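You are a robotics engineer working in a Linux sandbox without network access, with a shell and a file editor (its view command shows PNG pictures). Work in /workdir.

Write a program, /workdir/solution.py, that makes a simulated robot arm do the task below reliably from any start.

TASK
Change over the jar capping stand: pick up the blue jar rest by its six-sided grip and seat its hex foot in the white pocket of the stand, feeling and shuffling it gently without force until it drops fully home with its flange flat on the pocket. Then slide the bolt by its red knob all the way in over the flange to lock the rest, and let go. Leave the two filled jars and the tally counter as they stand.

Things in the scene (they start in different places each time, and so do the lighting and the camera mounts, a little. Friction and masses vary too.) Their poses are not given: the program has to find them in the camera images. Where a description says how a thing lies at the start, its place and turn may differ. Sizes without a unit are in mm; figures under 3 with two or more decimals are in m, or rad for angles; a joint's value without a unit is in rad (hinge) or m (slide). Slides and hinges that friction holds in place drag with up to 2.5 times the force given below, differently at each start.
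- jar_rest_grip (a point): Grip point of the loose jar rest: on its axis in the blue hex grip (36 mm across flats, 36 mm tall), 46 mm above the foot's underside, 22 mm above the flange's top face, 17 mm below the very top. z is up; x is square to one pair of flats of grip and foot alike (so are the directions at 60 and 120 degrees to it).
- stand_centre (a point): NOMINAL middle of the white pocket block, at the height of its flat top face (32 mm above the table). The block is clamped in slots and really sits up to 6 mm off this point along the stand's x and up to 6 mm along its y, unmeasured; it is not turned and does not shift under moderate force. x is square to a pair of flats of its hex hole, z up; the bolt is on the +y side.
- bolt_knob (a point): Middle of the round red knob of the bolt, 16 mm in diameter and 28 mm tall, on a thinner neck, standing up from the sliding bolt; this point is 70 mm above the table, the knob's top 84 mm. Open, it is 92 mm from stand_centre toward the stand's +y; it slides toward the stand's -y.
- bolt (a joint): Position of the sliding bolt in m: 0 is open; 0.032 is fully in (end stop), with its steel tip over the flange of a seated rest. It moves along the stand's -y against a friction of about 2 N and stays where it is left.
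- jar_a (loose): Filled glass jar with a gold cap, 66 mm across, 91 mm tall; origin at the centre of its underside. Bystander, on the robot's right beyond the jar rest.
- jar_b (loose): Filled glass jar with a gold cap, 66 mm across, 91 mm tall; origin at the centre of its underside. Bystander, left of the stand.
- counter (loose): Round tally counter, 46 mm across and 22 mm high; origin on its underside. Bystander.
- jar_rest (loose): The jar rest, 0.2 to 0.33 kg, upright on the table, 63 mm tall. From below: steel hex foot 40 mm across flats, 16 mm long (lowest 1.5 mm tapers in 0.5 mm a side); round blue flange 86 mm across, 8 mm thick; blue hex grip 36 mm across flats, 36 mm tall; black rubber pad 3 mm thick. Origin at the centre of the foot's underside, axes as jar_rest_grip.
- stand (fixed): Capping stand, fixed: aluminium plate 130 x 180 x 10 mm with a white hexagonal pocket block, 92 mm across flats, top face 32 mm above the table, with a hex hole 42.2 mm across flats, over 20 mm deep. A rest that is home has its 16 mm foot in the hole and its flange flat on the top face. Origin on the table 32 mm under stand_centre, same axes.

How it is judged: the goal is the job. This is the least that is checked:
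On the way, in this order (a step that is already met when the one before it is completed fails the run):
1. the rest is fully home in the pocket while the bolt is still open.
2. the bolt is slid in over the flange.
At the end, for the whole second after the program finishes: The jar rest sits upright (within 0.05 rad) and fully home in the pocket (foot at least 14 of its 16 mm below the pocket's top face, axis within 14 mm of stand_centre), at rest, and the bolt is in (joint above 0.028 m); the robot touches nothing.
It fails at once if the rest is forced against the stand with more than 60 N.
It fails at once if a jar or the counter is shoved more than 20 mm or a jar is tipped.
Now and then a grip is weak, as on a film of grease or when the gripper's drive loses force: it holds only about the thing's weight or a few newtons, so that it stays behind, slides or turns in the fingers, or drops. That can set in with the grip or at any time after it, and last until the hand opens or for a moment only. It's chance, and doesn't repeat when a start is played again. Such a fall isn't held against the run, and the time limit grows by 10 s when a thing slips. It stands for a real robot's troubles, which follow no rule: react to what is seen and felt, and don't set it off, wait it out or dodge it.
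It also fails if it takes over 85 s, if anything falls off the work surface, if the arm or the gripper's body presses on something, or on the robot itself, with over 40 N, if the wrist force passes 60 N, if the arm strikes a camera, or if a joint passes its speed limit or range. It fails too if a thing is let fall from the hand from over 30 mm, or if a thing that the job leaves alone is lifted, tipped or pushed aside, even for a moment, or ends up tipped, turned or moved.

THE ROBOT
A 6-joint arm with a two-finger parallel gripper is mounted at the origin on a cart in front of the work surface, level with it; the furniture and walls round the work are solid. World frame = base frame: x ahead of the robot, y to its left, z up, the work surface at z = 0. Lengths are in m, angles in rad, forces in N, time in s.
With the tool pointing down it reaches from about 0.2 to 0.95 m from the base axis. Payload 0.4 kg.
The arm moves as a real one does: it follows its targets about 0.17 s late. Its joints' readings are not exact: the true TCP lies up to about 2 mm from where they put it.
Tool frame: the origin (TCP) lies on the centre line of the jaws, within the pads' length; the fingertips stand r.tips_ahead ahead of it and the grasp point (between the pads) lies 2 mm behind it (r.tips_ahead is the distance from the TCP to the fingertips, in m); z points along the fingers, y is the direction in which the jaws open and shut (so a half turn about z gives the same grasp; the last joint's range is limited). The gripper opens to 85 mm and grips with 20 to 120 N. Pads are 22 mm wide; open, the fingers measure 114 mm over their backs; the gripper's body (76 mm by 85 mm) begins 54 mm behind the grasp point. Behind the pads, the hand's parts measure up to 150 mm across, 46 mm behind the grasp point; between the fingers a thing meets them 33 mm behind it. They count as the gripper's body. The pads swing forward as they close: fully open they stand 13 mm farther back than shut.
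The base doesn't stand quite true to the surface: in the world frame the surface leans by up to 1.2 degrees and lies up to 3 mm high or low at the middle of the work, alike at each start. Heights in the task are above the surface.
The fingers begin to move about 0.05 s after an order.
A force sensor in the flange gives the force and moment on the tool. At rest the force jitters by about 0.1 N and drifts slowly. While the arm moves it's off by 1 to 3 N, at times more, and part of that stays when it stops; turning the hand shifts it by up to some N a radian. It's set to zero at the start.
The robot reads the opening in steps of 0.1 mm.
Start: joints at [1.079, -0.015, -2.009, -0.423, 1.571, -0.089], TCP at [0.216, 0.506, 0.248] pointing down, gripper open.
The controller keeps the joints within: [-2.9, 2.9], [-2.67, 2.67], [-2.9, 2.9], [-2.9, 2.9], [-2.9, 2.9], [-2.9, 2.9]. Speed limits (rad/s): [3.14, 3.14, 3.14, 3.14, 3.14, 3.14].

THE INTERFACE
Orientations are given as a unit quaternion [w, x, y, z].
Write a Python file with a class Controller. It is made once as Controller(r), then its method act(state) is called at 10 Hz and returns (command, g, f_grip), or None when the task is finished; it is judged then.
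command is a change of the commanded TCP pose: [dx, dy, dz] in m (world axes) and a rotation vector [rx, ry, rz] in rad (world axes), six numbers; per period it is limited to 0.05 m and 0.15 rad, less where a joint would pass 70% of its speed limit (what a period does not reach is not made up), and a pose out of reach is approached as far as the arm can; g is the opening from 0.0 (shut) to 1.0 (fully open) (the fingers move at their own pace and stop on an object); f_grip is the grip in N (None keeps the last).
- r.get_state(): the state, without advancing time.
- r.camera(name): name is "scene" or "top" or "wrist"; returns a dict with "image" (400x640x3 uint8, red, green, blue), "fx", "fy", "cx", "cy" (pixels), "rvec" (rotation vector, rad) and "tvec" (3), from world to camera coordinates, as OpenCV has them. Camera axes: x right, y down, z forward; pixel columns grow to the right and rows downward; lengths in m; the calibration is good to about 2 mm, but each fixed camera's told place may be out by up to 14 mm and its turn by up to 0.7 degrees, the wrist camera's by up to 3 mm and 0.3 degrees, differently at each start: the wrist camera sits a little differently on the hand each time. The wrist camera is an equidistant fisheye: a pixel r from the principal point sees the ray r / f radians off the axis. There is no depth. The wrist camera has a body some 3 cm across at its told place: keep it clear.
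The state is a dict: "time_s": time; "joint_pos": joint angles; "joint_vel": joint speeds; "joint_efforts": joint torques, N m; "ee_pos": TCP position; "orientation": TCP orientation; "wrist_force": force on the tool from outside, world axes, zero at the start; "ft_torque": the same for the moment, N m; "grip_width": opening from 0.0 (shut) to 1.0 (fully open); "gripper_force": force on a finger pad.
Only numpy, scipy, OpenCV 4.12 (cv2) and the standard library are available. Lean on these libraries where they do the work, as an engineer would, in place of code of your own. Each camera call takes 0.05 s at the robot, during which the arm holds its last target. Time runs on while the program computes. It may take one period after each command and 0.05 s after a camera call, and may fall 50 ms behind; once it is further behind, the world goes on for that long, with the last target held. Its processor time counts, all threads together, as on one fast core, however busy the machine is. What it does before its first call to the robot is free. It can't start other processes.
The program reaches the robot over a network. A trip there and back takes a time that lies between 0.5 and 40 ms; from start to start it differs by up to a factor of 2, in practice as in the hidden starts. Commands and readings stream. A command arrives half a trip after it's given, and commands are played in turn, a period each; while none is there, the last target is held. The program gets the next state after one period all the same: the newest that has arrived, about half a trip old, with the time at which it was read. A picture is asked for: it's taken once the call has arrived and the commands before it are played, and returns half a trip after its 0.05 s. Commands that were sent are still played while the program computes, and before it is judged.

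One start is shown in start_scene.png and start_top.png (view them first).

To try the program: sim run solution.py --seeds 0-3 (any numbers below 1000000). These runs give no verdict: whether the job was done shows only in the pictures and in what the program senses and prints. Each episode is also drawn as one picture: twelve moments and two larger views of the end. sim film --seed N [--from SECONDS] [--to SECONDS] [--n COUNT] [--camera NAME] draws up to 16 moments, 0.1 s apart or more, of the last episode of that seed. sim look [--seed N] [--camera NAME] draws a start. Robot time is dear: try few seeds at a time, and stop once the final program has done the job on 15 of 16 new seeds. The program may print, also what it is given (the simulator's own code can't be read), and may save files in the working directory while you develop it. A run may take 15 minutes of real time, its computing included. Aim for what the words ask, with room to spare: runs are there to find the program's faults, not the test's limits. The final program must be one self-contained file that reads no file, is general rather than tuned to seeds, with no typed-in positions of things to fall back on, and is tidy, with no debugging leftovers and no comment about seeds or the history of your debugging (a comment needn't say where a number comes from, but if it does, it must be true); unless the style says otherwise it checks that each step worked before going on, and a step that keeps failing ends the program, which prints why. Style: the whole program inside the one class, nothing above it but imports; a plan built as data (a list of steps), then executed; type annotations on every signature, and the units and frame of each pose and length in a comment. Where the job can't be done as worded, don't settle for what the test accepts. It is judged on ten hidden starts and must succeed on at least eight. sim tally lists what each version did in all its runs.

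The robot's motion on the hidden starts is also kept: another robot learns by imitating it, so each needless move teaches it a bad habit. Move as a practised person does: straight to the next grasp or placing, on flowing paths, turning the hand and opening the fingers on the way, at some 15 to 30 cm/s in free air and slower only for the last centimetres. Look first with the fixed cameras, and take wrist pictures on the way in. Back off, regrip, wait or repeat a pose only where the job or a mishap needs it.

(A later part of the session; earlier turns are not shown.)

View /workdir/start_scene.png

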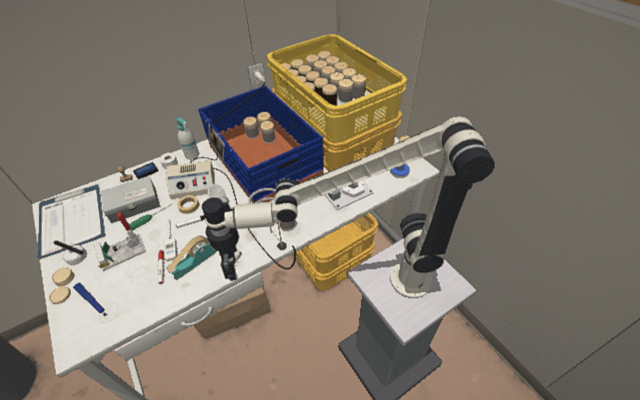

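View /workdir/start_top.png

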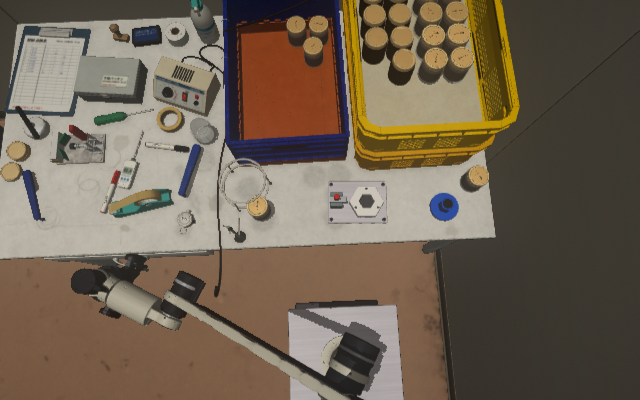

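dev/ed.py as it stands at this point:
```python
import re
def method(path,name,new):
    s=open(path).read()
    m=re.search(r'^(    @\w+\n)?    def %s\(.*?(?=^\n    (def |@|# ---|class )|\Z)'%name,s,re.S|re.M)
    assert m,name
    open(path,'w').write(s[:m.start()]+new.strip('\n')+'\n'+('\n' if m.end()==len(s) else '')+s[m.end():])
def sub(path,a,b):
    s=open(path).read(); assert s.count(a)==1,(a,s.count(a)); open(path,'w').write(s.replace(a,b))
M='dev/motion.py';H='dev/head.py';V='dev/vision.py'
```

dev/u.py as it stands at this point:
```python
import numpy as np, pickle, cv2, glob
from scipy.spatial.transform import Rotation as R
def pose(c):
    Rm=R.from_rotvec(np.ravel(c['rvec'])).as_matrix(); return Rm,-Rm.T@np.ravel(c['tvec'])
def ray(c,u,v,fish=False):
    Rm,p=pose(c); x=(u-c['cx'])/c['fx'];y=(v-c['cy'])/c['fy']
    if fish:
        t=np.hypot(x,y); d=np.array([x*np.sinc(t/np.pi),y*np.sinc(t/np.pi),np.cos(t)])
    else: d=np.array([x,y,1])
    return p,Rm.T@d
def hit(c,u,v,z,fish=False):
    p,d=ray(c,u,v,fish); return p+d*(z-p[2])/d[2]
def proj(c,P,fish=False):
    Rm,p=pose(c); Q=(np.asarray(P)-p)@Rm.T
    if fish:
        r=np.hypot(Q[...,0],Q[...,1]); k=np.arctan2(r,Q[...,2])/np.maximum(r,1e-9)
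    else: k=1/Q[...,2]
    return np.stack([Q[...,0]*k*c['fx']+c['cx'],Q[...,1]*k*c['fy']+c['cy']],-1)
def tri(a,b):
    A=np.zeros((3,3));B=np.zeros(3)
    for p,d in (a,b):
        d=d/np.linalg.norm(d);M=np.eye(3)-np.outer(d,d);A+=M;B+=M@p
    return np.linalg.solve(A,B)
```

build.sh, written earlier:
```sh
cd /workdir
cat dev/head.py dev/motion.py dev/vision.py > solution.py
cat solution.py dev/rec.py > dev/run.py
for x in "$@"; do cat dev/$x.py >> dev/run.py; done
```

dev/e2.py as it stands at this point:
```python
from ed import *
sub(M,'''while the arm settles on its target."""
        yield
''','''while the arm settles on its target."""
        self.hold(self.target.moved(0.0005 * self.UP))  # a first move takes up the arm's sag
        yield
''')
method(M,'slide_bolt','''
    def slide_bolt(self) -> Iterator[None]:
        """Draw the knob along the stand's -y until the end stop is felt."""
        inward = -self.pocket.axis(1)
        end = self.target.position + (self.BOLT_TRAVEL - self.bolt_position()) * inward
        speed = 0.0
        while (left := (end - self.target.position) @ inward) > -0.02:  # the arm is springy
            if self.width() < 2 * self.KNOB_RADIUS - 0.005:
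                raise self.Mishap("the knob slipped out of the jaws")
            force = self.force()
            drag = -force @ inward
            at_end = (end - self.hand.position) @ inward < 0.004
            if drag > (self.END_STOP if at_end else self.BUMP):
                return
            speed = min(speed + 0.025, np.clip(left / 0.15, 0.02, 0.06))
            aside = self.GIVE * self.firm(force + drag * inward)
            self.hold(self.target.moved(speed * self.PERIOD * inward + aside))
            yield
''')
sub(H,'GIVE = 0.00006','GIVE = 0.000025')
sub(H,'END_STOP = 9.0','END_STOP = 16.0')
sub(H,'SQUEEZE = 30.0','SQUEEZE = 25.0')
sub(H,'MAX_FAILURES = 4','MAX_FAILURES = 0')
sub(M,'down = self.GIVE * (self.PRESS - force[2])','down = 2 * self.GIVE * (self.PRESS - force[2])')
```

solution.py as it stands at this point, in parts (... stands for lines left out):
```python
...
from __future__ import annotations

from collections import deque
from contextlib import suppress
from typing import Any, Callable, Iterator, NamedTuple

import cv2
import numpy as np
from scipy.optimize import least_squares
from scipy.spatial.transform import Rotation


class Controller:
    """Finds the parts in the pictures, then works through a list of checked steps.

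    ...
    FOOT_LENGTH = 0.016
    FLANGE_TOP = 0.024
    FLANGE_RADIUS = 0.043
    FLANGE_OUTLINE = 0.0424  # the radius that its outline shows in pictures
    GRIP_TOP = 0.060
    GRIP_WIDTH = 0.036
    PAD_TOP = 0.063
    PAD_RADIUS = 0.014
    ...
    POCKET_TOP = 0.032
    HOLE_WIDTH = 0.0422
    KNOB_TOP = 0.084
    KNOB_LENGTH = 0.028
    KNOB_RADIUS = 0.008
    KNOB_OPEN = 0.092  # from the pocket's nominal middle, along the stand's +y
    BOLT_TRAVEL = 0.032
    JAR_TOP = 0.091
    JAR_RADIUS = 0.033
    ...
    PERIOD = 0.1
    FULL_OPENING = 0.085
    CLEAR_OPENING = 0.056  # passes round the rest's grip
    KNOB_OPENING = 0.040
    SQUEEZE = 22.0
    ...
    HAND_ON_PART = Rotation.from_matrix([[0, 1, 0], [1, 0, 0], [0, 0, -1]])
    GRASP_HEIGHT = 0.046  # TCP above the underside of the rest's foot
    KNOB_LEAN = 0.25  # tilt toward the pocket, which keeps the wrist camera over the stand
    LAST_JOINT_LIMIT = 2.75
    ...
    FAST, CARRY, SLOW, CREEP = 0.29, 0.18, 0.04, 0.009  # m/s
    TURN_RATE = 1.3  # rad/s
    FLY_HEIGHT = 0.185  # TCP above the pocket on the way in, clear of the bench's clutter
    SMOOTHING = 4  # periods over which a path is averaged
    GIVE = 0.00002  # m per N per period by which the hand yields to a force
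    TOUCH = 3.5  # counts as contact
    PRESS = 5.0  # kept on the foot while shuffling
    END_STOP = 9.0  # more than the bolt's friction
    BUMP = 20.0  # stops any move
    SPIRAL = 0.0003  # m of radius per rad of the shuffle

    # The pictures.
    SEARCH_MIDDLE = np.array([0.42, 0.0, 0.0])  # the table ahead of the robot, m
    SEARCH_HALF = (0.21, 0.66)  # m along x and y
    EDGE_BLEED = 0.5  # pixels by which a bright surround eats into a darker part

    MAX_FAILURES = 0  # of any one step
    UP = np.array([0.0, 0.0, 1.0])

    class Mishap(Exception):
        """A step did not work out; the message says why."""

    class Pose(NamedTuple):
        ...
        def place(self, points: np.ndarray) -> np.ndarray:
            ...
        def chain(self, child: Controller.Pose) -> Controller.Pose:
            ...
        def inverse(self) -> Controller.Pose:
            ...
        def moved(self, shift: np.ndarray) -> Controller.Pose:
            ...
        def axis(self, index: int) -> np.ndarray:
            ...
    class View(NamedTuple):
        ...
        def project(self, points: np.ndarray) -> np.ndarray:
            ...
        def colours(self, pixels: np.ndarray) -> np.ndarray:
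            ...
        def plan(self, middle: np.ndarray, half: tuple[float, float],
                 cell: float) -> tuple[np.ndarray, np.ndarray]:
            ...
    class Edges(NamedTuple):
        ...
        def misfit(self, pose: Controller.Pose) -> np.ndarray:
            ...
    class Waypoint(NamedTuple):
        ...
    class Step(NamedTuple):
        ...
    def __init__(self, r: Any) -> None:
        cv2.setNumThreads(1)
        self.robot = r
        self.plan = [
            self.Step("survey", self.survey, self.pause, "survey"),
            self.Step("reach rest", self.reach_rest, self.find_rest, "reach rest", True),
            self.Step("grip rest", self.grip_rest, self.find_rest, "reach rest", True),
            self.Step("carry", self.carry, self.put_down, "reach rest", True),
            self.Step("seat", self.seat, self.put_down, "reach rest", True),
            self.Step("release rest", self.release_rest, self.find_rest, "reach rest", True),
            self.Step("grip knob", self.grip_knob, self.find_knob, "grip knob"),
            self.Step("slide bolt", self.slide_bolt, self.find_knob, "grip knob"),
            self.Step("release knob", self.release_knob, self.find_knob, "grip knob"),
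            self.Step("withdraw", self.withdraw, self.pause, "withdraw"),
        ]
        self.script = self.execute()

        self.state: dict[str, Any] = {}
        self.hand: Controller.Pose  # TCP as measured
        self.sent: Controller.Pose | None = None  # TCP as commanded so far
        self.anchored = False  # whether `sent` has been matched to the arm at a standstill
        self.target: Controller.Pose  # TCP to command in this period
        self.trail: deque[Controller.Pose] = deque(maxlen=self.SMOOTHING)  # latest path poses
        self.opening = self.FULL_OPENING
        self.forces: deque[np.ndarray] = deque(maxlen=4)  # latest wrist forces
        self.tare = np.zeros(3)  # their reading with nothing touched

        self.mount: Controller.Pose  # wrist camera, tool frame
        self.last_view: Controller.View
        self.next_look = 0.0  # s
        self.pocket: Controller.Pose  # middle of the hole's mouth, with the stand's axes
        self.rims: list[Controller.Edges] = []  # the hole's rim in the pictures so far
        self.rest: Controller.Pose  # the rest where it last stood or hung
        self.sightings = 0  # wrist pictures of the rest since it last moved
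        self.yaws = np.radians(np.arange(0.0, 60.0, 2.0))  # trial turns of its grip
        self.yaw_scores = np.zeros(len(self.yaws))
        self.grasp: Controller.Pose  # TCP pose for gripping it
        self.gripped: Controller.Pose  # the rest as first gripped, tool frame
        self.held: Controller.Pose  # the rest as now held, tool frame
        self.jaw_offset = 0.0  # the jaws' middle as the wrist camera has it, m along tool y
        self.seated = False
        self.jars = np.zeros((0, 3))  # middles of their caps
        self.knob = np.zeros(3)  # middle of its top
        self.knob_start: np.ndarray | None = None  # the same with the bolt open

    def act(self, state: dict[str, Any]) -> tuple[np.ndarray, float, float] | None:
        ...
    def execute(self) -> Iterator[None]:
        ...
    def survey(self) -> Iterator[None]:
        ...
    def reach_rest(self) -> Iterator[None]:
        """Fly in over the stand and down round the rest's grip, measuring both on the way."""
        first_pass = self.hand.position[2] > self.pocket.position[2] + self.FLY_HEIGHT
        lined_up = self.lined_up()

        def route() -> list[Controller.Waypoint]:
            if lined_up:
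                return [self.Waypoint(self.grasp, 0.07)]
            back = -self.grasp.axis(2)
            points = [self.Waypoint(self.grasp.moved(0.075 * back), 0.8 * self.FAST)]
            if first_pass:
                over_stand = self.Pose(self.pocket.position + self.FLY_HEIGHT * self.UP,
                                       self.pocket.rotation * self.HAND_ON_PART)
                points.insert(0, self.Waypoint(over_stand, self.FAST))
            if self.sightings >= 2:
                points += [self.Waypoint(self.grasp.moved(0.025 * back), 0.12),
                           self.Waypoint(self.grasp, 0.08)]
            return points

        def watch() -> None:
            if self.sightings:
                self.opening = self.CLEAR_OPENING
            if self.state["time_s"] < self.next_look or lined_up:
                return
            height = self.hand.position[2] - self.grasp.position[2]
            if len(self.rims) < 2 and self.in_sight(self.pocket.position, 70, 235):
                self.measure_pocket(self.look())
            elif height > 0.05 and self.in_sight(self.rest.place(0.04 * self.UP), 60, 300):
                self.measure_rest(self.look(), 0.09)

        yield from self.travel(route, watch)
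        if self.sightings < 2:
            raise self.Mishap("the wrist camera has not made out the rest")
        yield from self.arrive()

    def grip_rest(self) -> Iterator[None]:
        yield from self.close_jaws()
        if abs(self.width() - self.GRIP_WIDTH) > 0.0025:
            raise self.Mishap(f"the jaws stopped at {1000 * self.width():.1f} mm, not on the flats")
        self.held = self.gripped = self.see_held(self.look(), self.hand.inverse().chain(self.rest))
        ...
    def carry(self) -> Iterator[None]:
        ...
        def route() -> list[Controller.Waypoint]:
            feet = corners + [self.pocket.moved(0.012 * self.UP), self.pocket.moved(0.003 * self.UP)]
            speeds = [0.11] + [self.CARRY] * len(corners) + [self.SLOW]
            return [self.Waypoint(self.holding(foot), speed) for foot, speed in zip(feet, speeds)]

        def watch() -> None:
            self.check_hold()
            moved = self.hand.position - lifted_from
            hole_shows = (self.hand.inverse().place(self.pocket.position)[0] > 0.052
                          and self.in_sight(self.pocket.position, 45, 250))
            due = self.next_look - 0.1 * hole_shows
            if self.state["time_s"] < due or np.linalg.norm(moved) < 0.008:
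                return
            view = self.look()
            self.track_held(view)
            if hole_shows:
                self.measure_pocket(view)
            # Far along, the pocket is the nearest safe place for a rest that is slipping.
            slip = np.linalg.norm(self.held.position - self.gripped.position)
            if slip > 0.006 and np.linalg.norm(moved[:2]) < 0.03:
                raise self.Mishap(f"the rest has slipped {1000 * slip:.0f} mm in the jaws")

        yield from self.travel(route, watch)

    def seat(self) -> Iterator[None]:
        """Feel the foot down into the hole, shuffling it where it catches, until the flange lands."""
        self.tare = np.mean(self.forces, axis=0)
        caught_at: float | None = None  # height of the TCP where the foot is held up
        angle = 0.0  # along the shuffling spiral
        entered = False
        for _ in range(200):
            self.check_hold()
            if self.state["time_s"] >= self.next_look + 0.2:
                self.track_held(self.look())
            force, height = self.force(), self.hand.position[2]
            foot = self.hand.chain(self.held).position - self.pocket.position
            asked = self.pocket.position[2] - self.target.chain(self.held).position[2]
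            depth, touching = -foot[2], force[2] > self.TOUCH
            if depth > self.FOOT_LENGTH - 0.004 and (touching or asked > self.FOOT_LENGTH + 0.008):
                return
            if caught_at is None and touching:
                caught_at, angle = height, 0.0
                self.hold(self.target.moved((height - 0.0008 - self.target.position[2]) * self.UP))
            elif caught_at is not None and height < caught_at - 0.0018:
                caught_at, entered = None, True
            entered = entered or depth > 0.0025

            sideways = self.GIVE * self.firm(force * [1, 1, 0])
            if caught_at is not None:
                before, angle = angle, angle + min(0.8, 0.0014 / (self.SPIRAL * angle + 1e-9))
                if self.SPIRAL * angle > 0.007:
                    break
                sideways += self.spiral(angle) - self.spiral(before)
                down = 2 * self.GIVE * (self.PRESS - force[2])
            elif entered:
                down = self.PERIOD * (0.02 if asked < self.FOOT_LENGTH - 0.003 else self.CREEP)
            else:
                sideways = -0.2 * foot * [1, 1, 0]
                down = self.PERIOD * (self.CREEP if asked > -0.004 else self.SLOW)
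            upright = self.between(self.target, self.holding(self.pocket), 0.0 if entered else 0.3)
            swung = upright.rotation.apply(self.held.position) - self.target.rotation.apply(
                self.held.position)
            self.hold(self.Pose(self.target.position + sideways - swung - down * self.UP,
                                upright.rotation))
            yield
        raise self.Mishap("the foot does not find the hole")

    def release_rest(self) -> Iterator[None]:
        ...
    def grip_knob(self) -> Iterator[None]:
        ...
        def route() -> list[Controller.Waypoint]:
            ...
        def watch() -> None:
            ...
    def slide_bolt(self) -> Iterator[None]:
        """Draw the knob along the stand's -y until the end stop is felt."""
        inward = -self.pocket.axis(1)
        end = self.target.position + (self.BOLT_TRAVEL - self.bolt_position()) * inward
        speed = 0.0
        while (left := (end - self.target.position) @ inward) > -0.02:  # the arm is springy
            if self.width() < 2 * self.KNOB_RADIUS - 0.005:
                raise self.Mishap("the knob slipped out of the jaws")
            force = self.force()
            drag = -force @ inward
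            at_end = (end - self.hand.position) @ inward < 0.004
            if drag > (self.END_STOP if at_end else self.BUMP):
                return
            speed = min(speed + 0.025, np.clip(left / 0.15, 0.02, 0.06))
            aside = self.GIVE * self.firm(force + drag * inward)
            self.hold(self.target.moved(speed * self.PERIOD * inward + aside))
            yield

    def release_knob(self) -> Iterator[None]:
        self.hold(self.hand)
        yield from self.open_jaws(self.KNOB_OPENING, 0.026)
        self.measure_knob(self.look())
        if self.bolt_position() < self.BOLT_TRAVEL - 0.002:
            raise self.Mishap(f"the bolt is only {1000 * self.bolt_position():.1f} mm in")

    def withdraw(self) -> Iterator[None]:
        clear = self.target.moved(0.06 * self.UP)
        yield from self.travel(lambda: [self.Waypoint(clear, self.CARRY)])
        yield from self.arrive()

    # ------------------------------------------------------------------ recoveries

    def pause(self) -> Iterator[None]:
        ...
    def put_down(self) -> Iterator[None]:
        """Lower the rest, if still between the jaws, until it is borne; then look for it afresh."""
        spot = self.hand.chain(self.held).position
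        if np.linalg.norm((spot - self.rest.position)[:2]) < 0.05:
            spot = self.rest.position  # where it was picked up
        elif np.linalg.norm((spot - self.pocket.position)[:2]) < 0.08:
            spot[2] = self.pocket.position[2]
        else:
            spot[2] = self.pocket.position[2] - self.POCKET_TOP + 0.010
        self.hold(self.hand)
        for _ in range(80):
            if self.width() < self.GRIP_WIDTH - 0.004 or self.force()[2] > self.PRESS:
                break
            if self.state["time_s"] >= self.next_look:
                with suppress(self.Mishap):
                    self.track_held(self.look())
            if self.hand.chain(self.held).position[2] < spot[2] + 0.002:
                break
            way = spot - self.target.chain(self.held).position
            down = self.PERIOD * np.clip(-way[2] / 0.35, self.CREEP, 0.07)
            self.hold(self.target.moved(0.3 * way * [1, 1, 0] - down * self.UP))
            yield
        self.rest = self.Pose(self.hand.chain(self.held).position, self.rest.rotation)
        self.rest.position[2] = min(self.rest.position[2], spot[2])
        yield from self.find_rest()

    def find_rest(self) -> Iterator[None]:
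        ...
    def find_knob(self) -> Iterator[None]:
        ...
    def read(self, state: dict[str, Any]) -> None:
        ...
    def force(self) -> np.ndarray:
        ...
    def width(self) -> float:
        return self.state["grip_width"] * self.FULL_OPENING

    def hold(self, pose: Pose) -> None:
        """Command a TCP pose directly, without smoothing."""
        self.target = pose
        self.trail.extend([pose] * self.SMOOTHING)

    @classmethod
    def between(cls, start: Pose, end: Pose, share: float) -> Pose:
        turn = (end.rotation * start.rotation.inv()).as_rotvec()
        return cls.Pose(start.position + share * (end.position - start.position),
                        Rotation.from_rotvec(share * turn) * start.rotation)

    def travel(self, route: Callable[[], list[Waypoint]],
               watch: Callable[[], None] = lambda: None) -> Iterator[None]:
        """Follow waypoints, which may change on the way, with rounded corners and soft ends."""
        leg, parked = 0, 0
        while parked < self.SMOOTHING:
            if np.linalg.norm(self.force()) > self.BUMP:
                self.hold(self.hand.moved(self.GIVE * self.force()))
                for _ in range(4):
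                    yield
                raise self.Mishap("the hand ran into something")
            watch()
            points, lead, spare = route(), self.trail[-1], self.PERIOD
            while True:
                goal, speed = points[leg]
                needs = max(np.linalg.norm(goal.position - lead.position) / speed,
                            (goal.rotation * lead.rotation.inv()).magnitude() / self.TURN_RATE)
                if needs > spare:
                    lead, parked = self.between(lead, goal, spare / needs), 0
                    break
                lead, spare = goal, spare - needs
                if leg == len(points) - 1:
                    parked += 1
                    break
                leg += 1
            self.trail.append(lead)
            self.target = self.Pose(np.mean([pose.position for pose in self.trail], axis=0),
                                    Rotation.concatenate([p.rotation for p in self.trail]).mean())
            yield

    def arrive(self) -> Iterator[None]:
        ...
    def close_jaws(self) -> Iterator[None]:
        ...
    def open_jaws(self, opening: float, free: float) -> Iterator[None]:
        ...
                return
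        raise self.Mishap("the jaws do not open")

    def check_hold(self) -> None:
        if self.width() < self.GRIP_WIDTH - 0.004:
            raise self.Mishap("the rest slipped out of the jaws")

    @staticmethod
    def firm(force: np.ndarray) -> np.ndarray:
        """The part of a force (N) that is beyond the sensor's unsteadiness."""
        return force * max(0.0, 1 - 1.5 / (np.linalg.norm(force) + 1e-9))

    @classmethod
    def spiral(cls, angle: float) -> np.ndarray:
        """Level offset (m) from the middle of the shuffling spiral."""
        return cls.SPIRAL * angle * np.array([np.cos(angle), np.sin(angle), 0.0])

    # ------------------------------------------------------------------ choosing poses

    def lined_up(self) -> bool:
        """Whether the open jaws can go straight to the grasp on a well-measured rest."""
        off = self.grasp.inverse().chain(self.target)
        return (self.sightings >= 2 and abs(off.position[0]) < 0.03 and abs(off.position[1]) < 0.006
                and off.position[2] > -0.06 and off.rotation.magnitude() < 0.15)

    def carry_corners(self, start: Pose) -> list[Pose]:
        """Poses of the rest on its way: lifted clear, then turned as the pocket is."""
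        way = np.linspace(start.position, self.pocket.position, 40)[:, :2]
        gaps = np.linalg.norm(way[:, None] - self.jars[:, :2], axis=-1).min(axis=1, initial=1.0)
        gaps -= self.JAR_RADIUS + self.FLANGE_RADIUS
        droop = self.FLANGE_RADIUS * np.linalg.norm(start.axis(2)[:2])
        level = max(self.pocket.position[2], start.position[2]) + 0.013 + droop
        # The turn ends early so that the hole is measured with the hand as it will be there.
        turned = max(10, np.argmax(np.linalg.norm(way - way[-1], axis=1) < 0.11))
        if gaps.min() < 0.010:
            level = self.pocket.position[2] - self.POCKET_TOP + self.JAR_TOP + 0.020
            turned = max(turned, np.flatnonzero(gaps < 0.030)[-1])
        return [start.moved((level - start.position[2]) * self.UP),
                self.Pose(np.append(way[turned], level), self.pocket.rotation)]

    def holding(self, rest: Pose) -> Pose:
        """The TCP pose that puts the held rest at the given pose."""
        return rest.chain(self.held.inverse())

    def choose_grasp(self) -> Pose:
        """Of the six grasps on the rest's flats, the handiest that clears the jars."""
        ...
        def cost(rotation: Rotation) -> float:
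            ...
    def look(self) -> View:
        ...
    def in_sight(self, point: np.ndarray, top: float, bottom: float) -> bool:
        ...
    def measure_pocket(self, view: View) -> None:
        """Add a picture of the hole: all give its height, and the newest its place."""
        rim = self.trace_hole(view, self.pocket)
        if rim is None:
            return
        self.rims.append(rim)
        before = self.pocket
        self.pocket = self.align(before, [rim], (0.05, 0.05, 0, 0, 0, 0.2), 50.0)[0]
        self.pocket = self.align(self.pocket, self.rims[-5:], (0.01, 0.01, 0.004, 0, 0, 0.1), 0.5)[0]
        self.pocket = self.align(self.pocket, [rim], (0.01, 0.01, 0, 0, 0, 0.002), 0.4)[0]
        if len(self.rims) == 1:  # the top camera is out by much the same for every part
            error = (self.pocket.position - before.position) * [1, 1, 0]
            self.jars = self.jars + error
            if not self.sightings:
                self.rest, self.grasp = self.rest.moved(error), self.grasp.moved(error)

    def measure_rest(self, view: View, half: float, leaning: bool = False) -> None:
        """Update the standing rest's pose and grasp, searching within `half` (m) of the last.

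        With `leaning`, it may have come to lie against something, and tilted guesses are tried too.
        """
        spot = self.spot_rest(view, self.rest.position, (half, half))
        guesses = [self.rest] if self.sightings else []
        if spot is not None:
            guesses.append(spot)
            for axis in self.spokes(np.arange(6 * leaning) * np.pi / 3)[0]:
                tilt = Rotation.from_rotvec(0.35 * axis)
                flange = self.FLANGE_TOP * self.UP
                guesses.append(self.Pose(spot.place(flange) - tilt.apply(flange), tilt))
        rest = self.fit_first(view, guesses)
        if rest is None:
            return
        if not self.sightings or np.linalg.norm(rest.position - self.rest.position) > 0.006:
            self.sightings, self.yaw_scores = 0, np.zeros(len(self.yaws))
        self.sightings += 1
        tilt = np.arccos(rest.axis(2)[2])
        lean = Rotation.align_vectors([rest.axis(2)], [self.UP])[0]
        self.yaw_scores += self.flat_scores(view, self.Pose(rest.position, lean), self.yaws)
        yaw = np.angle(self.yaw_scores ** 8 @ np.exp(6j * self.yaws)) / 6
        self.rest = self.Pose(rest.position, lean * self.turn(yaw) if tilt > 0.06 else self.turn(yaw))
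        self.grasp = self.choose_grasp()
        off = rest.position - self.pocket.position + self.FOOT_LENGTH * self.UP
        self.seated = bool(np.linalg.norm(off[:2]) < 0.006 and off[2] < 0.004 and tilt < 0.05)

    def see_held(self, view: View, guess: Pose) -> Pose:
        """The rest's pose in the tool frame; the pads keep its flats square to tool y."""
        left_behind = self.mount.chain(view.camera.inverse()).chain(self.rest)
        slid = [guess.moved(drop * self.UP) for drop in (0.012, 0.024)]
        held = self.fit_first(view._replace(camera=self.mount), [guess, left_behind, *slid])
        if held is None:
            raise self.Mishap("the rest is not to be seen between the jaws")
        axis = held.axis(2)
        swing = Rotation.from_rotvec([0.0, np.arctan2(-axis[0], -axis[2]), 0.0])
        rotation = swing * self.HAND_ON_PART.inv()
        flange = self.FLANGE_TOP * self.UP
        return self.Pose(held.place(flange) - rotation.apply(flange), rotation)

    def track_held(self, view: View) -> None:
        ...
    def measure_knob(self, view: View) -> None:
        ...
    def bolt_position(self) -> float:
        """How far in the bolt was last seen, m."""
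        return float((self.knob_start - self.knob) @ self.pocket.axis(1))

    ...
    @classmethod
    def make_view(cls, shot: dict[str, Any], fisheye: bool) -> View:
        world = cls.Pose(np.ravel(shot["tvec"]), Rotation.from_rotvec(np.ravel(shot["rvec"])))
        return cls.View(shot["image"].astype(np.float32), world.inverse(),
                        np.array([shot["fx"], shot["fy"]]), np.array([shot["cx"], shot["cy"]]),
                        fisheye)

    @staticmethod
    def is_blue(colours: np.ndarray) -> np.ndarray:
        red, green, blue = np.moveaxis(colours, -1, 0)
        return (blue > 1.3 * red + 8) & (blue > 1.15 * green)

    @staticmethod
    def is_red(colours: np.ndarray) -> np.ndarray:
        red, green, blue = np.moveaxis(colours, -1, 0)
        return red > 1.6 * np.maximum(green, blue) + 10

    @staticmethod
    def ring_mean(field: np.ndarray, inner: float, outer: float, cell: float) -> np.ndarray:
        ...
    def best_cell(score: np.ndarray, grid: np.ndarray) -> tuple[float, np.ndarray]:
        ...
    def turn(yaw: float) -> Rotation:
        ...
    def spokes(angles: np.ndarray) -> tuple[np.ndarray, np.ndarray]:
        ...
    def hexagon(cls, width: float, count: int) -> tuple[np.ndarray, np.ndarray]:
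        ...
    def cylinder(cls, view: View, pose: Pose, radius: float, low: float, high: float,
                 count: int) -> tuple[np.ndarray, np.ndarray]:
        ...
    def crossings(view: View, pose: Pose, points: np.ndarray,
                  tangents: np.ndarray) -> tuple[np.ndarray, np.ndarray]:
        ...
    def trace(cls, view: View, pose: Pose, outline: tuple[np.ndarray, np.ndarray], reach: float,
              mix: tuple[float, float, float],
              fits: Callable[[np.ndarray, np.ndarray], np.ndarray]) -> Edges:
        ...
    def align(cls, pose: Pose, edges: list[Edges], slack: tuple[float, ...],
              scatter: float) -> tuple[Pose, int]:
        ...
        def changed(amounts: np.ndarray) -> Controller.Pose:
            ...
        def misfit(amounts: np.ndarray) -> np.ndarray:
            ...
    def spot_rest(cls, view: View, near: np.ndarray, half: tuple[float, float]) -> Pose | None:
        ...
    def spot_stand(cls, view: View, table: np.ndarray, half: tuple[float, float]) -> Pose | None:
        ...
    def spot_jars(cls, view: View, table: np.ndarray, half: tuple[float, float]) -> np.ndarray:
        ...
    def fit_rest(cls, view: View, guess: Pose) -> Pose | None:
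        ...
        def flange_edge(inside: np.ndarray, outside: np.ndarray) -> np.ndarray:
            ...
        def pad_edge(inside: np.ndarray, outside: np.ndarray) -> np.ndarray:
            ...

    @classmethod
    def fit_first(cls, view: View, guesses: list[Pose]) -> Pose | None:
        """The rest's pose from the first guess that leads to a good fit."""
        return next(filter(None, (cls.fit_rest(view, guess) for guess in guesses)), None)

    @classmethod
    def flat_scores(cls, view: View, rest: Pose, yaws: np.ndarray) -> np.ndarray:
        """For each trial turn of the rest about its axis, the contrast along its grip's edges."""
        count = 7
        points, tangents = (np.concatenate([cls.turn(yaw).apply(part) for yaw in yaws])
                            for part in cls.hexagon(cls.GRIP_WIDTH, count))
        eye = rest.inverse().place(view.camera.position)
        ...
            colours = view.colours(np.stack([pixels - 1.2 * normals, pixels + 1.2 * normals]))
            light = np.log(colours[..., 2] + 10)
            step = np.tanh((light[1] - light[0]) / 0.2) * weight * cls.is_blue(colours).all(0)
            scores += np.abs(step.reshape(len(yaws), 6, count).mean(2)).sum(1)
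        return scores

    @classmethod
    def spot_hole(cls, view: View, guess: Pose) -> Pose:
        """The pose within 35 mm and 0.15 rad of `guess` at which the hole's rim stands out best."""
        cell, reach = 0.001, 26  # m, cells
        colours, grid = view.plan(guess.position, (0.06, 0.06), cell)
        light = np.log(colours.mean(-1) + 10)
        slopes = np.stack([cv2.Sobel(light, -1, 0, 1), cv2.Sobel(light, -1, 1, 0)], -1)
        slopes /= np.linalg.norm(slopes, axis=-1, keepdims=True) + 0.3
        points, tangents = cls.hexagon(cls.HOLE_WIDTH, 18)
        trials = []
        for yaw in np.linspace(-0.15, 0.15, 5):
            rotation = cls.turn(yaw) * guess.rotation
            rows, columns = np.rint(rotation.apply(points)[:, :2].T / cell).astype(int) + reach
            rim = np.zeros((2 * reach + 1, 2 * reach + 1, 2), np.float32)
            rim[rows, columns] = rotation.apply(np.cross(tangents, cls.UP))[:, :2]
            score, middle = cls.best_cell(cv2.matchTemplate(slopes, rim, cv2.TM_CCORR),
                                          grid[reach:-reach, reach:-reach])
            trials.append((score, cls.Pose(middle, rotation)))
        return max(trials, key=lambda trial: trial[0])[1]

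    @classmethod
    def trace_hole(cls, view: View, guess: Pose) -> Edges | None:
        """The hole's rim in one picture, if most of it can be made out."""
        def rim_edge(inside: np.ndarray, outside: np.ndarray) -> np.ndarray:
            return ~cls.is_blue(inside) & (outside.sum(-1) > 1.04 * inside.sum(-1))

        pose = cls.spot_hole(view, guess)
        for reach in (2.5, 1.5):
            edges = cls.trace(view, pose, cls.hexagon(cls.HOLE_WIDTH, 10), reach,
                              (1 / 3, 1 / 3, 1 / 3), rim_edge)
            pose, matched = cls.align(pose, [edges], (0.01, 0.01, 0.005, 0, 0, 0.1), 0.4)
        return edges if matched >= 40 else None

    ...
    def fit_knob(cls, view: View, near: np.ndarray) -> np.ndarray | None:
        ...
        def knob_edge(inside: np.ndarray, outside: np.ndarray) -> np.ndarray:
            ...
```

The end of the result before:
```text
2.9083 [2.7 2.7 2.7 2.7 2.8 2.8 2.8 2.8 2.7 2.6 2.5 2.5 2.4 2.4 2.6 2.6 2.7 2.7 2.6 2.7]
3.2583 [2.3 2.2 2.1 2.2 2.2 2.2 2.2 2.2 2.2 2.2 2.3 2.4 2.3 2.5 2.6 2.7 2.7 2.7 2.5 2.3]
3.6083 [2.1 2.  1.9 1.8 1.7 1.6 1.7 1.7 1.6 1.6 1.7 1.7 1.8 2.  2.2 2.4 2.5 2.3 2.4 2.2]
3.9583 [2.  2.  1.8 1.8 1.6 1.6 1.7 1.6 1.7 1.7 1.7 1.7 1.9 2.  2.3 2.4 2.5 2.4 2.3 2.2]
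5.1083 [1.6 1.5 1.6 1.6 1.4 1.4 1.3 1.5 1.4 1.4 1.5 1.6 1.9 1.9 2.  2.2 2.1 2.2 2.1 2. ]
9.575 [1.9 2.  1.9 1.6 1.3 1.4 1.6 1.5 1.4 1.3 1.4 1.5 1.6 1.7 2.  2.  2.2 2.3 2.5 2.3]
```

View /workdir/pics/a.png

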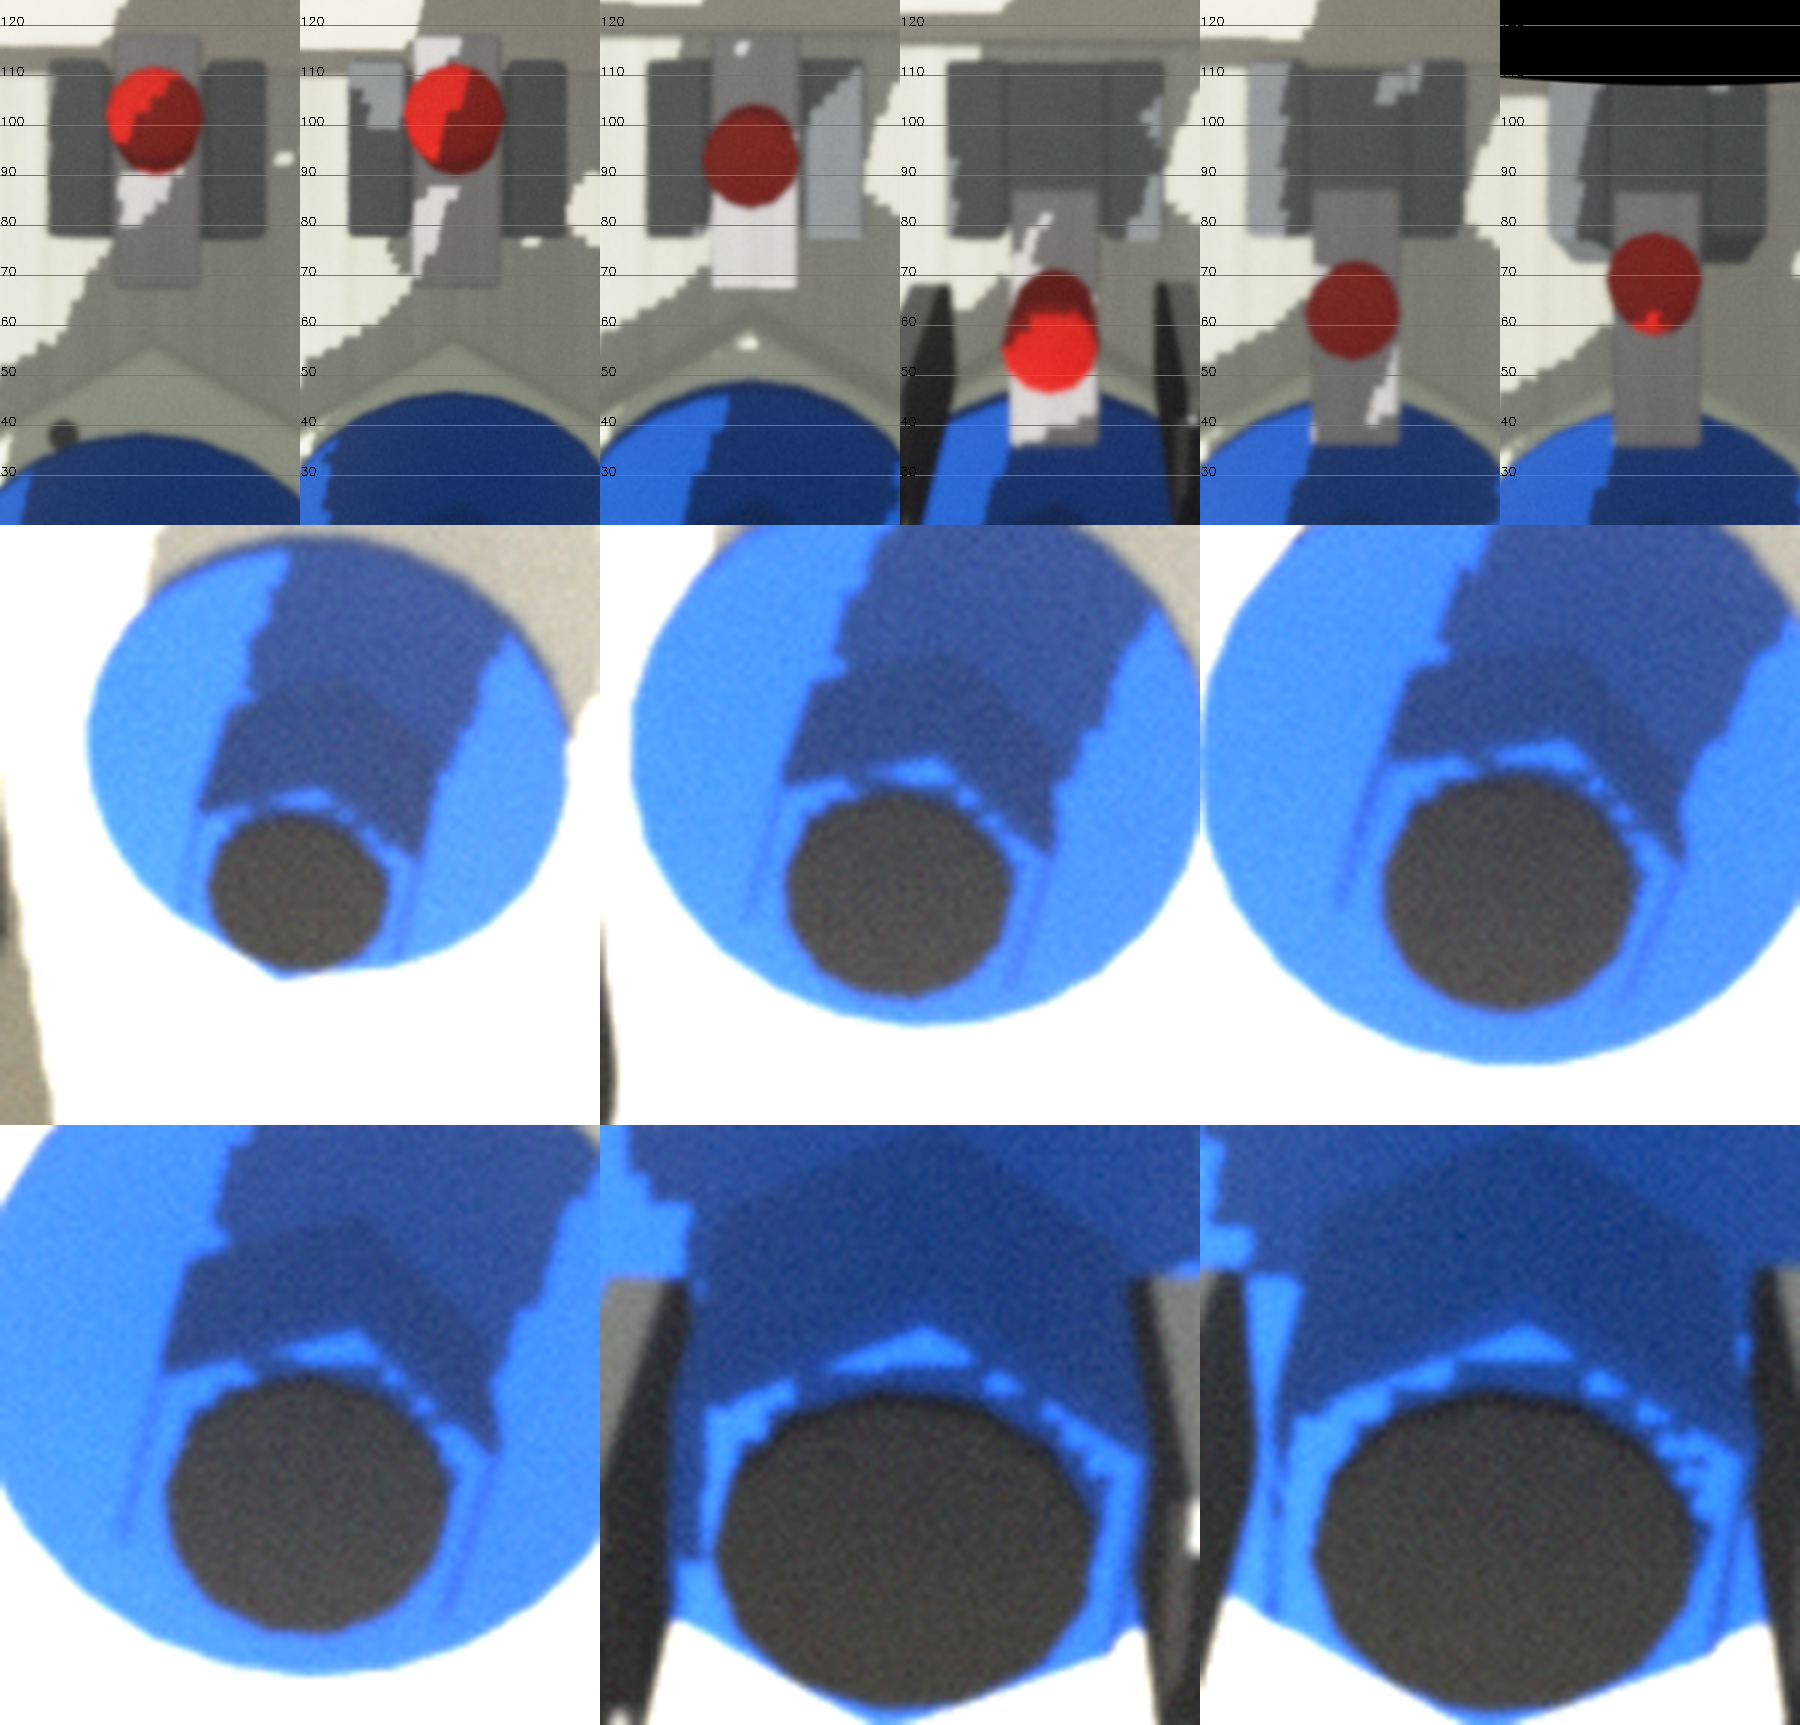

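```bash
cd /workdir; cat > dev/e4.py <<'E'
from ed import *
method(V,'flat_scores','''
    @classmethod
    def flat_votes(cls, view: View, rest: Pose) -> np.ndarray:
        """Votes of the grip's edges on its turn about the rest's axis, one bin per degree of 60."""
        view = view._replace(camera=rest.inverse().chain(view.camera))  # now in the rest's frame
        toward = view.camera.position[:2] / np.linalg.norm(view.camera.position[:2])
        votes = np.zeros(60)
        for height in (cls.FLANGE_TOP, cls.GRIP_TOP):
            colours, grid = view.plan(height * cls.UP, (0.025, 0.025), 0.0005)
            light = cv2.GaussianBlur(np.log(colours.sum(-1) + 30), (0, 0), 1.2)
            slope = np.stack([cv2.Scharr(light, -1, 0, 1), cv2.Scharr(light, -1, 1, 0)], -1)
            strength = np.linalg.norm(slope, axis=-1) + 1e-9
            spot = grid[..., :2]
            normal = slope * (np.sign(np.sum(slope * spot, -1)) / strength)[..., None]
            distance = np.sum(normal * spot, -1)
            on_flat = np.exp(-((distance - cls.GRIP_WIDTH / 2) / 0.0011) ** 2)
            on_flat *= np.sum(spot ** 2, -1) - distance ** 2 < (0.25 * cls.GRIP_WIDTH) ** 2
            facing = normal @ toward
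            shows = (facing > 0.35) | ((facing < -0.35) & (height == cls.GRIP_TOP))
            weight = on_flat * shows * strength ** 2 / (strength ** 2 + 0.5 ** 2)
            degrees = np.rint(np.degrees(np.arctan2(normal[..., 1], normal[..., 0]))).astype(int)
            votes += np.bincount(degrees.ravel() % 60, weight.ravel(), 60)
        return gaussian_filter1d(votes, 3.0, mode="wrap")

    @classmethod
    def voted_turn(cls, votes: np.ndarray) -> Rotation:
        """The turn about z, within 30 degrees either way, that has most votes."""
        return cls.turn(np.radians((np.argmax(votes) + 30) % 60 - 30))
''')
sub(H,'from scipy.optimize','from scipy.ndimage import gaussian_filter1d\nfrom scipy.optimize')
sub(M,'''        self.yaws = np.radians(np.arange(0.0, 60.0, 2.0))  # trial turns of its grip
        self.yaw_scores = np.zeros(len(self.yaws))
''','''        self.votes = np.zeros(60)  # of those pictures, on the turn of its flats
''')
sub(M,'self.sightings, self.yaw_scores = 0, np.zeros(len(self.yaws))','self.sightings, self.votes = 0, np.zeros(60)')
sub(M,'''        self.yaw_scores += self.flat_scores(view, self.Pose(rest.position, lean), self.yaws)
        yaw = np.angle(self.yaw_scores ** 8 @ np.exp(6j * self.yaws)) / 6
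        self.rest = self.Pose(rest.position, lean * self.turn(yaw) if tilt > 0.06 else self.turn(yaw))
''','''        self.votes += self.flat_votes(view, self.Pose(rest.position, lean))
        turn = self.voted_turn(self.votes)
        self.rest = self.Pose(rest.position, lean * turn if tilt > 0.06 else turn)
''')
sub(M,'''        """The rest's pose in the tool frame; the pads keep its flats square to tool y."""
''','''        """The rest's pose in the tool frame; between the pads it can tilt only about tool y."""
''')
sub(M,'''        held = self.fit_first(view._replace(camera=self.mount), [guess, left_behind, *slid])
''','''        view = view._replace(camera=self.mount)
        held = self.fit_first(view, [guess, left_behind, *slid])
''')
sub(M,'''        return self.Pose(held.place(flange) - rotation.apply(flange), rotation)
''','''        held = self.Pose(held.place(flange) - rotation.apply(flange), rotation)
        return held._replace(rotation=rotation * self.voted_turn(self.flat_votes(view, held)))
''')
E
python3 dev/e4.py; sh dev/build.sh; cat > dev/t_yaw.py <<'E'
from u import *
import sys,time; sys.path.insert(0,'.')
from solution import Controller as C
np.set_printoptions(precision=1,suppress=True,linewidth=250)
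def PP(x): return C.Pose(x[:3],R.from_rotvec(x[3:]))
for f in sys.argv[1:]:
  log,pics=pickle.load(open(f,'rb'));o=[];w=0
  for n,t,s,c in pics:
    l=[l for l in log if l['st']['time_s']==t][0]
    if n!='wrist' or t<1: continue
    v=C.make_view(c,True)
    if s in('reach rest','grip rest','release rest'):
        r=C.fit_rest(v,PP(l['rest']))
        if r is None: continue
        r=C.Pose(r.position,R.identity())
    elif s in ('carry','seat'):
        v=v._replace(camera=PP(l['mount']));r=C.fit_rest(v,PP(l['held']));w=l['st']['grip_width']*85
        if r is None: o.append('FAIL');continue
        r=C.Pose(r.position,C.HAND_ON_PART.inv())
    else: continue
    vt=C.flat_votes(v,r);k=vt.argmax();far=np.roll(vt,-k)[10:50].max()
    o.append('%s%d(%.0f/%.0f)'%(s[:2],(k+30)%60-30,vt.max(),far))
  print(f,'w%.1f'%w,'pocket %.1f'%np.degrees(log[-1]['pocket'][5]),' '.join(o))
E
python3 dev/t_yaw.py data/run_*
```

```text
data/run_178310.pkl w35.3 pocket 18.0 re-20(46/18) re-20(39/20) re-17(39/17) re-19(14/11) gr-19(41/11) ca0(30/8) ca0(31/8) ca0(27/10) ca1(31/8) ca1(28/10) ca0(28/9) se0(33/9) se0(30/8) se0(28/9) se-1(29/10) se0(29/7) re17(36/12)
data/run_180114.pkl w36.7 pocket 0.7 re-13(7/5) re-12(17/7) re-14(14/9) re-15(13/11) re-13(13/7) re-12(14/8) gr-11(29/9) ca-5(25/7) ca-6(20/8) ca-5(22/6) ca-5(23/7) ca-6(20/9) ca-6(17/8) se-6(21/7) se-6(21/6) se-5(16/8) se-5(12/6) re-5(26/9)
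data/run_184100.pkl w35.4 pocket 11.3 re-20(71/14) re-21(48/19) re-23(22/15) re-19(25/10) gr-21(36/8) ca1(30/11) ca1(31/11) ca-1(30/14) ca1(27/10) ca1(28/12) ca0(35/8) ca0(35/9) ca1(34/11) ca1(38/11) ca1(35/12) ca1(38/13) ca1(35/12) ca1(36/10) se1(41/10) se1(38/10) se1(36/10) se1(37/8) se1(42/9) se0(37/13) se1(40/10) se1(35/11) se1(34/11) re11(44/9)
```

```bash
cd /workdir; cat > dev/e5.py <<'E'
from ed import *
method(V,'voted_turn','''
    @staticmethod
    def voted_yaw(votes: np.ndarray) -> float:
        """The turn (rad), within 30 degrees either way, that has most votes."""
        return float(np.radians((np.argmax(votes) + 30) % 60 - 30))
''')
sub(M,'turn = self.voted_turn(self.votes)','turn = self.turn(self.voted_yaw(self.votes))')
sub(M,'''        swing = Rotation.from_rotvec([0.0, np.arctan2(-axis[0], -axis[2]), 0.0])
        rotation = swing * self.HAND_ON_PART.inv()
''','''        tilt = np.arctan2(-axis[0], -axis[2])
        swing = Rotation.from_rotvec([0.0, tilt if abs(tilt) > 0.035 else 0.0, 0.0])
        rotation = swing * self.HAND_ON_PART.inv()
''')
sub(M,'''        return held._replace(rotation=rotation * self.voted_turn(self.flat_votes(view, held)))
''','''        # A hexagon that sits askew holds the jaws wider apart, which bounds its turn.
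        bound = max(self.width() - self.GRIP_WIDTH + 0.001, 0.0) / (0.5 * self.GRIP_WIDTH)
        yaw = np.clip(self.voted_yaw(self.flat_votes(view, held)), -bound, bound)
        return self.Pose(held.position, rotation * self.turn(yaw))
''')
method(M,'track_held','''
    def track_held(self, view: View, weight: float) -> None:
        """Average a new picture of the held rest in, or follow it outright if it has slipped."""
        held = self.see_held(view, self.held)
        slipped = np.linalg.norm(held.position - self.held.position) > 0.0018
        self.held = self.between(self.held, held, 1.0 if slipped else weight)
''')
sub(M,'self.track_held(view)','self.track_held(view, 0.3)')
sub(M,'''                    self.track_held(self.look())''','''                    self.track_held(self.look(), 0.0)''')
method(M,'seat','''
    def seat(self) -> Iterator[None]:
        """Feel the foot down into the hole, shuffling it where it catches, until the flange lands."""
        self.tare = np.mean(self.forces, axis=0)
        shift = np.zeros(3)  # of the foot from the hole's measured middle
        caught_at: float | None = None  # height of the TCP when the foot was held up
        angle = 0.0  # along the shuffling spiral
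        for _ in range(200):
            self.check_hold()
            if self.state["time_s"] >= self.next_look + 0.2:
                self.track_held(self.look(), 0.0)
            force, height = self.force(), self.hand.position[2]
            depth, asked = (self.pocket.position[2] - hand.chain(self.held).position[2]
                            for hand in (self.hand, self.target))
            touching = force[2] > self.TOUCH
            if depth > self.FOOT_LENGTH - 0.004 and (touching or asked > self.FOOT_LENGTH + 0.008):
                return
            if caught_at is None and touching:
                caught_at, angle, asked = height, 0.0, depth + 0.0008
            elif caught_at is not None and height < caught_at - 0.0018:
                caught_at = None

            if caught_at is not None:
                onward = angle + min(0.8, 0.0014 / (self.SPIRAL * angle + 1e-9))
                if self.SPIRAL * onward > 0.007:
                    break
                shift += self.spiral(onward) - self.spiral(angle)
                angle = onward
                asked += 2.5 * self.GIVE * (self.PRESS - force[2])
            elif asked < -0.005 or (depth > 0.002 and asked < self.FOOT_LENGTH - 0.003):
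                asked += self.PERIOD * 0.022
            else:
                asked += self.PERIOD * self.CREEP
            shift += 2 * self.GIVE * self.firm(force * [1, 1, 0])
            self.nudge(self.holding(self.pocket.moved(shift - asked * self.UP)))
            yield
        raise self.Mishap("the foot does not find the hole")
''')
sub(M,'''    @classmethod
    def between(''','''    def nudge(self, pose: Pose) -> None:
        """Command a nearby TCP pose, or as much of the way there as suits one period."""
        needs = max(np.linalg.norm(pose.position - self.target.position) / self.SLOW,
                    (pose.rotation * self.target.rotation.inv()).magnitude() / self.TURN_RATE * 3)
        self.hold(self.between(self.target, pose, self.PERIOD / max(needs, self.PERIOD)))

    @classmethod
    def between(''')
sub(M,'first_pass = self.hand.position[2] > self.pocket.position[2] + self.FLY_HEIGHT','first_pass = not self.rims')
sub(M,'''        lined_up = self.lined_up()
''','''        lined_up = self.lined_up() and not first_pass
''')
sub(M,'''            feet = corners + [self.pocket.moved(0.012 * self.UP), self.pocket.moved(0.003 * self.UP)]
''','''            feet = corners + [self.pocket.moved(0.012 * self.UP)]
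            if self.rims:
                feet.append(self.pocket.moved(0.003 * self.UP))
''')
sub(M,'''        yield from self.travel(route, watch)

    def seat''','''        yield from self.travel(route, watch)
        if not self.rims:
            raise self.Mishap("the wrist camera has not made out the hole")

    def seat''')
sub(M,'self.trace_hole(view, self.pocket)','self.trace_hole(view, self.pocket, 0.008 if self.rims else 0.035)')
sub(V,'''def spot_hole(cls, view: View, guess: Pose) -> Pose:
        """The pose within 35 mm and 0.15 rad of `guess` at which the hole's rim stands out best."""''','''def spot_hole(cls, view: View, guess: Pose, search: float) -> Pose:
        """The pose within `search` (m) and 0.15 rad of `guess` where the hole's rim shows best."""''')
sub(V,'view.plan(guess.position, (0.06, 0.06), cell)','view.plan(guess.position, (search + reach * cell,) * 2, cell)')
sub(V,'def trace_hole(cls, view: View, guess: Pose)','def trace_hole(cls, view: View, guess: Pose, search: float)')
sub(V,'cls.spot_hole(view, guess)','cls.spot_hole(view, guess, search)')
sub(M,'''@ inward < 0.004
            if drag > (self.END_STOP if at_end else self.BUMP):
                return
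''','''@ inward < 0.008
            if at_end and drag > self.END_STOP:
                return
            if drag > self.BUMP:
                raise self.Mishap("the bolt is blocked")
''')
sub(M,'''            self.hold(self.target.moved(speed * self.PERIOD * inward + aside))
            yield
''','''            self.hold(self.target.moved(speed * self.PERIOD * inward + aside))
            yield
        raise self.Mishap("the bolt's end stop was not felt")
''')
method(M,'release_knob','''
    def release_knob(self) -> Iterator[None]:
        self.hold(self.hand)
        yield
        yield from self.open_jaws(self.KNOB_OPENING, 0.026)
        self.measure_knob(self.look())
        if self.bolt_moved() < self.BOLT_TRAVEL - 0.007:  # it may have started a little way in
            raise self.Mishap(f"the bolt has moved only {1000 * self.bolt_moved():.0f} mm")
''')
s=open(M).read().replace('bolt_position','bolt_moved').replace('How far in the bolt was last seen, m.','How far the knob has been seen to move inward, m.').replace('the same with the bolt open','the same when first seen')
open(M,'w').write(s)
sub(H,'MAX_FAILURES = 0','MAX_FAILURES = 4')
E
python3 dev/e5.py; sh dev/build.sh; cat > dev/sum.py <<'E'
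from u import *
import sys,re
np.set_printoptions(precision=1,suppress=True,linewidth=250,floatmode='fixed')
def PP(x): return x[:3],R.from_rotvec(x[3:])
for line in open('/tmp/o'):
    if 'drawn' in line: continue
    m=re.search(r'data/run.*pkl',line)
    if not m: print(line.rstrip().replace('peaks (forces smoothed over 0.04 s; joint_speed as a share of its limit):','')); continue
    log,pics=pickle.load(open(m[0],'rb'));steps=[]
    for l in log:
        if not steps or steps[-1][0]!=l['step']: steps.append([l['step'],l['st']['time_s'],0])
        steps[-1][2]=max(steps[-1][2],np.linalg.norm(l['st']['wrist_force']-l['tare']))
    print('   ',m[0],' | '.join('%s %.1f F%.0f'%tuple(s) for s in steps))
    se=[l for l in log if l['step']=='seat'];g=[l for l in log if l['step']=='grip knob']
    if se and g:
        l=se[-1];pk,pr=PP(l['pocket']);r=pr.inv().apply(g[0]['rest'][:3]-pk)*1e3
        print('    w %.1f'%(l['st']['grip_width']*85),'rest in pocket',r,'yaw %.0f'%np.degrees(g[0]['rest'][5]-l['pocket'][5]),'rims',l['nr'],'sightings',max(x['ns'] for x in log),'knob moved %.1f'%(np.linalg.norm(g[0]['knob']-log[-1]['knob'])*1e3),'cpu',int(max(x['cpu'] for x in log[3:])*1e3))
E
sim run dev/run.py --seeds 23-26 > /tmp/o; python3 dev/sum.py
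```

```text
seed 23: ran (15.52 s)
   {'wrist_N': 20.72, 'joint_speed': 0.35}
  printed:
    14.2 s: the rest is seated and the bolt is in.
    data/run_177662.pkl survey 0.0 F0 | reach rest 0.1 F5 | grip rest 4.7 F8 | carry 5.0 F7 | seat 7.7 F9 | release rest 10.1 F4 | grip knob 10.4 F22 | slide bolt 12.1 F20 | release knob 13.0 F21 | withdraw 13.3 F3
    w 35.4 rest in pocket [  0.2  -0.8 -16.4] yaw -0 rims 4 sightings 4 knob moved 30.2 cpu 78
seed 24: ran (16.63 s)
   {'wrist_N': 19.12, 'joint_speed': 0.29}
  printed:
    15.3 s: the rest is seated and the bolt is in.
    data/run_180529.pkl survey 0.0 F0 | reach rest 0.1 F5 | grip rest 5.3 F12 | carry 5.6 F5 | seat 8.9 F9 | release rest 11.3 F11 | grip knob 11.5 F18 | slide bolt 13.2 F19 | release knob 14.1 F18 | withdraw 14.4 F2
    w 35.4 rest in pocket [  0.8   0.5 -14.9] yaw 0 rims 3 sightings 3 knob moved 28.8 cpu 78
seed 25: ran (14.67 s)
   {'wrist_N': 16.61, 'joint_speed': 0.29}
  printed:
    13.4 s: the rest is seated and the bolt is in.
    data/run_180548.pkl survey 0.0 F0 | reach rest 0.1 F4 | grip rest 5.2 F14 | carry 5.5 F4 | seat 7.5 F2 | release rest 9.2 F6 | grip knob 9.4 F12 | slide bolt 11.2 F12 | release knob 12.1 F17 | withdraw 12.4 F2
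    w 35.4 rest in pocket [  0.6   0.2 -15.1] yaw 0 rims 3 sightings 3 knob moved 27.8 cpu 102
seed 26: ran (21.55 s)
   {'wrist_N': 28.98, 'joint_speed': 0.33}
  printed:
    15.1 s, grip knob: the wrist camera does not show the knob
    20.2 s: the rest is seated and the bolt is in.
    data/run_178021.pkl survey 0.0 F0 | reach rest 0.1 F4 | grip rest 5.3 F7 | carry 5.6 F5 | seat 8.6 F13 | release rest 14.9 F24 | R:grip knob 15.1 F4 | grip knob 16.3 F25 | slide bolt 18.0 F25 | release knob 19.0 F13 | withdraw 19.3 F2
    w 35.4 rest in pocket [ -0.4  -3.3 -20.7] yaw -0 rims 4 sightings 4 knob moved 29.5 cpu 90
4 run
```

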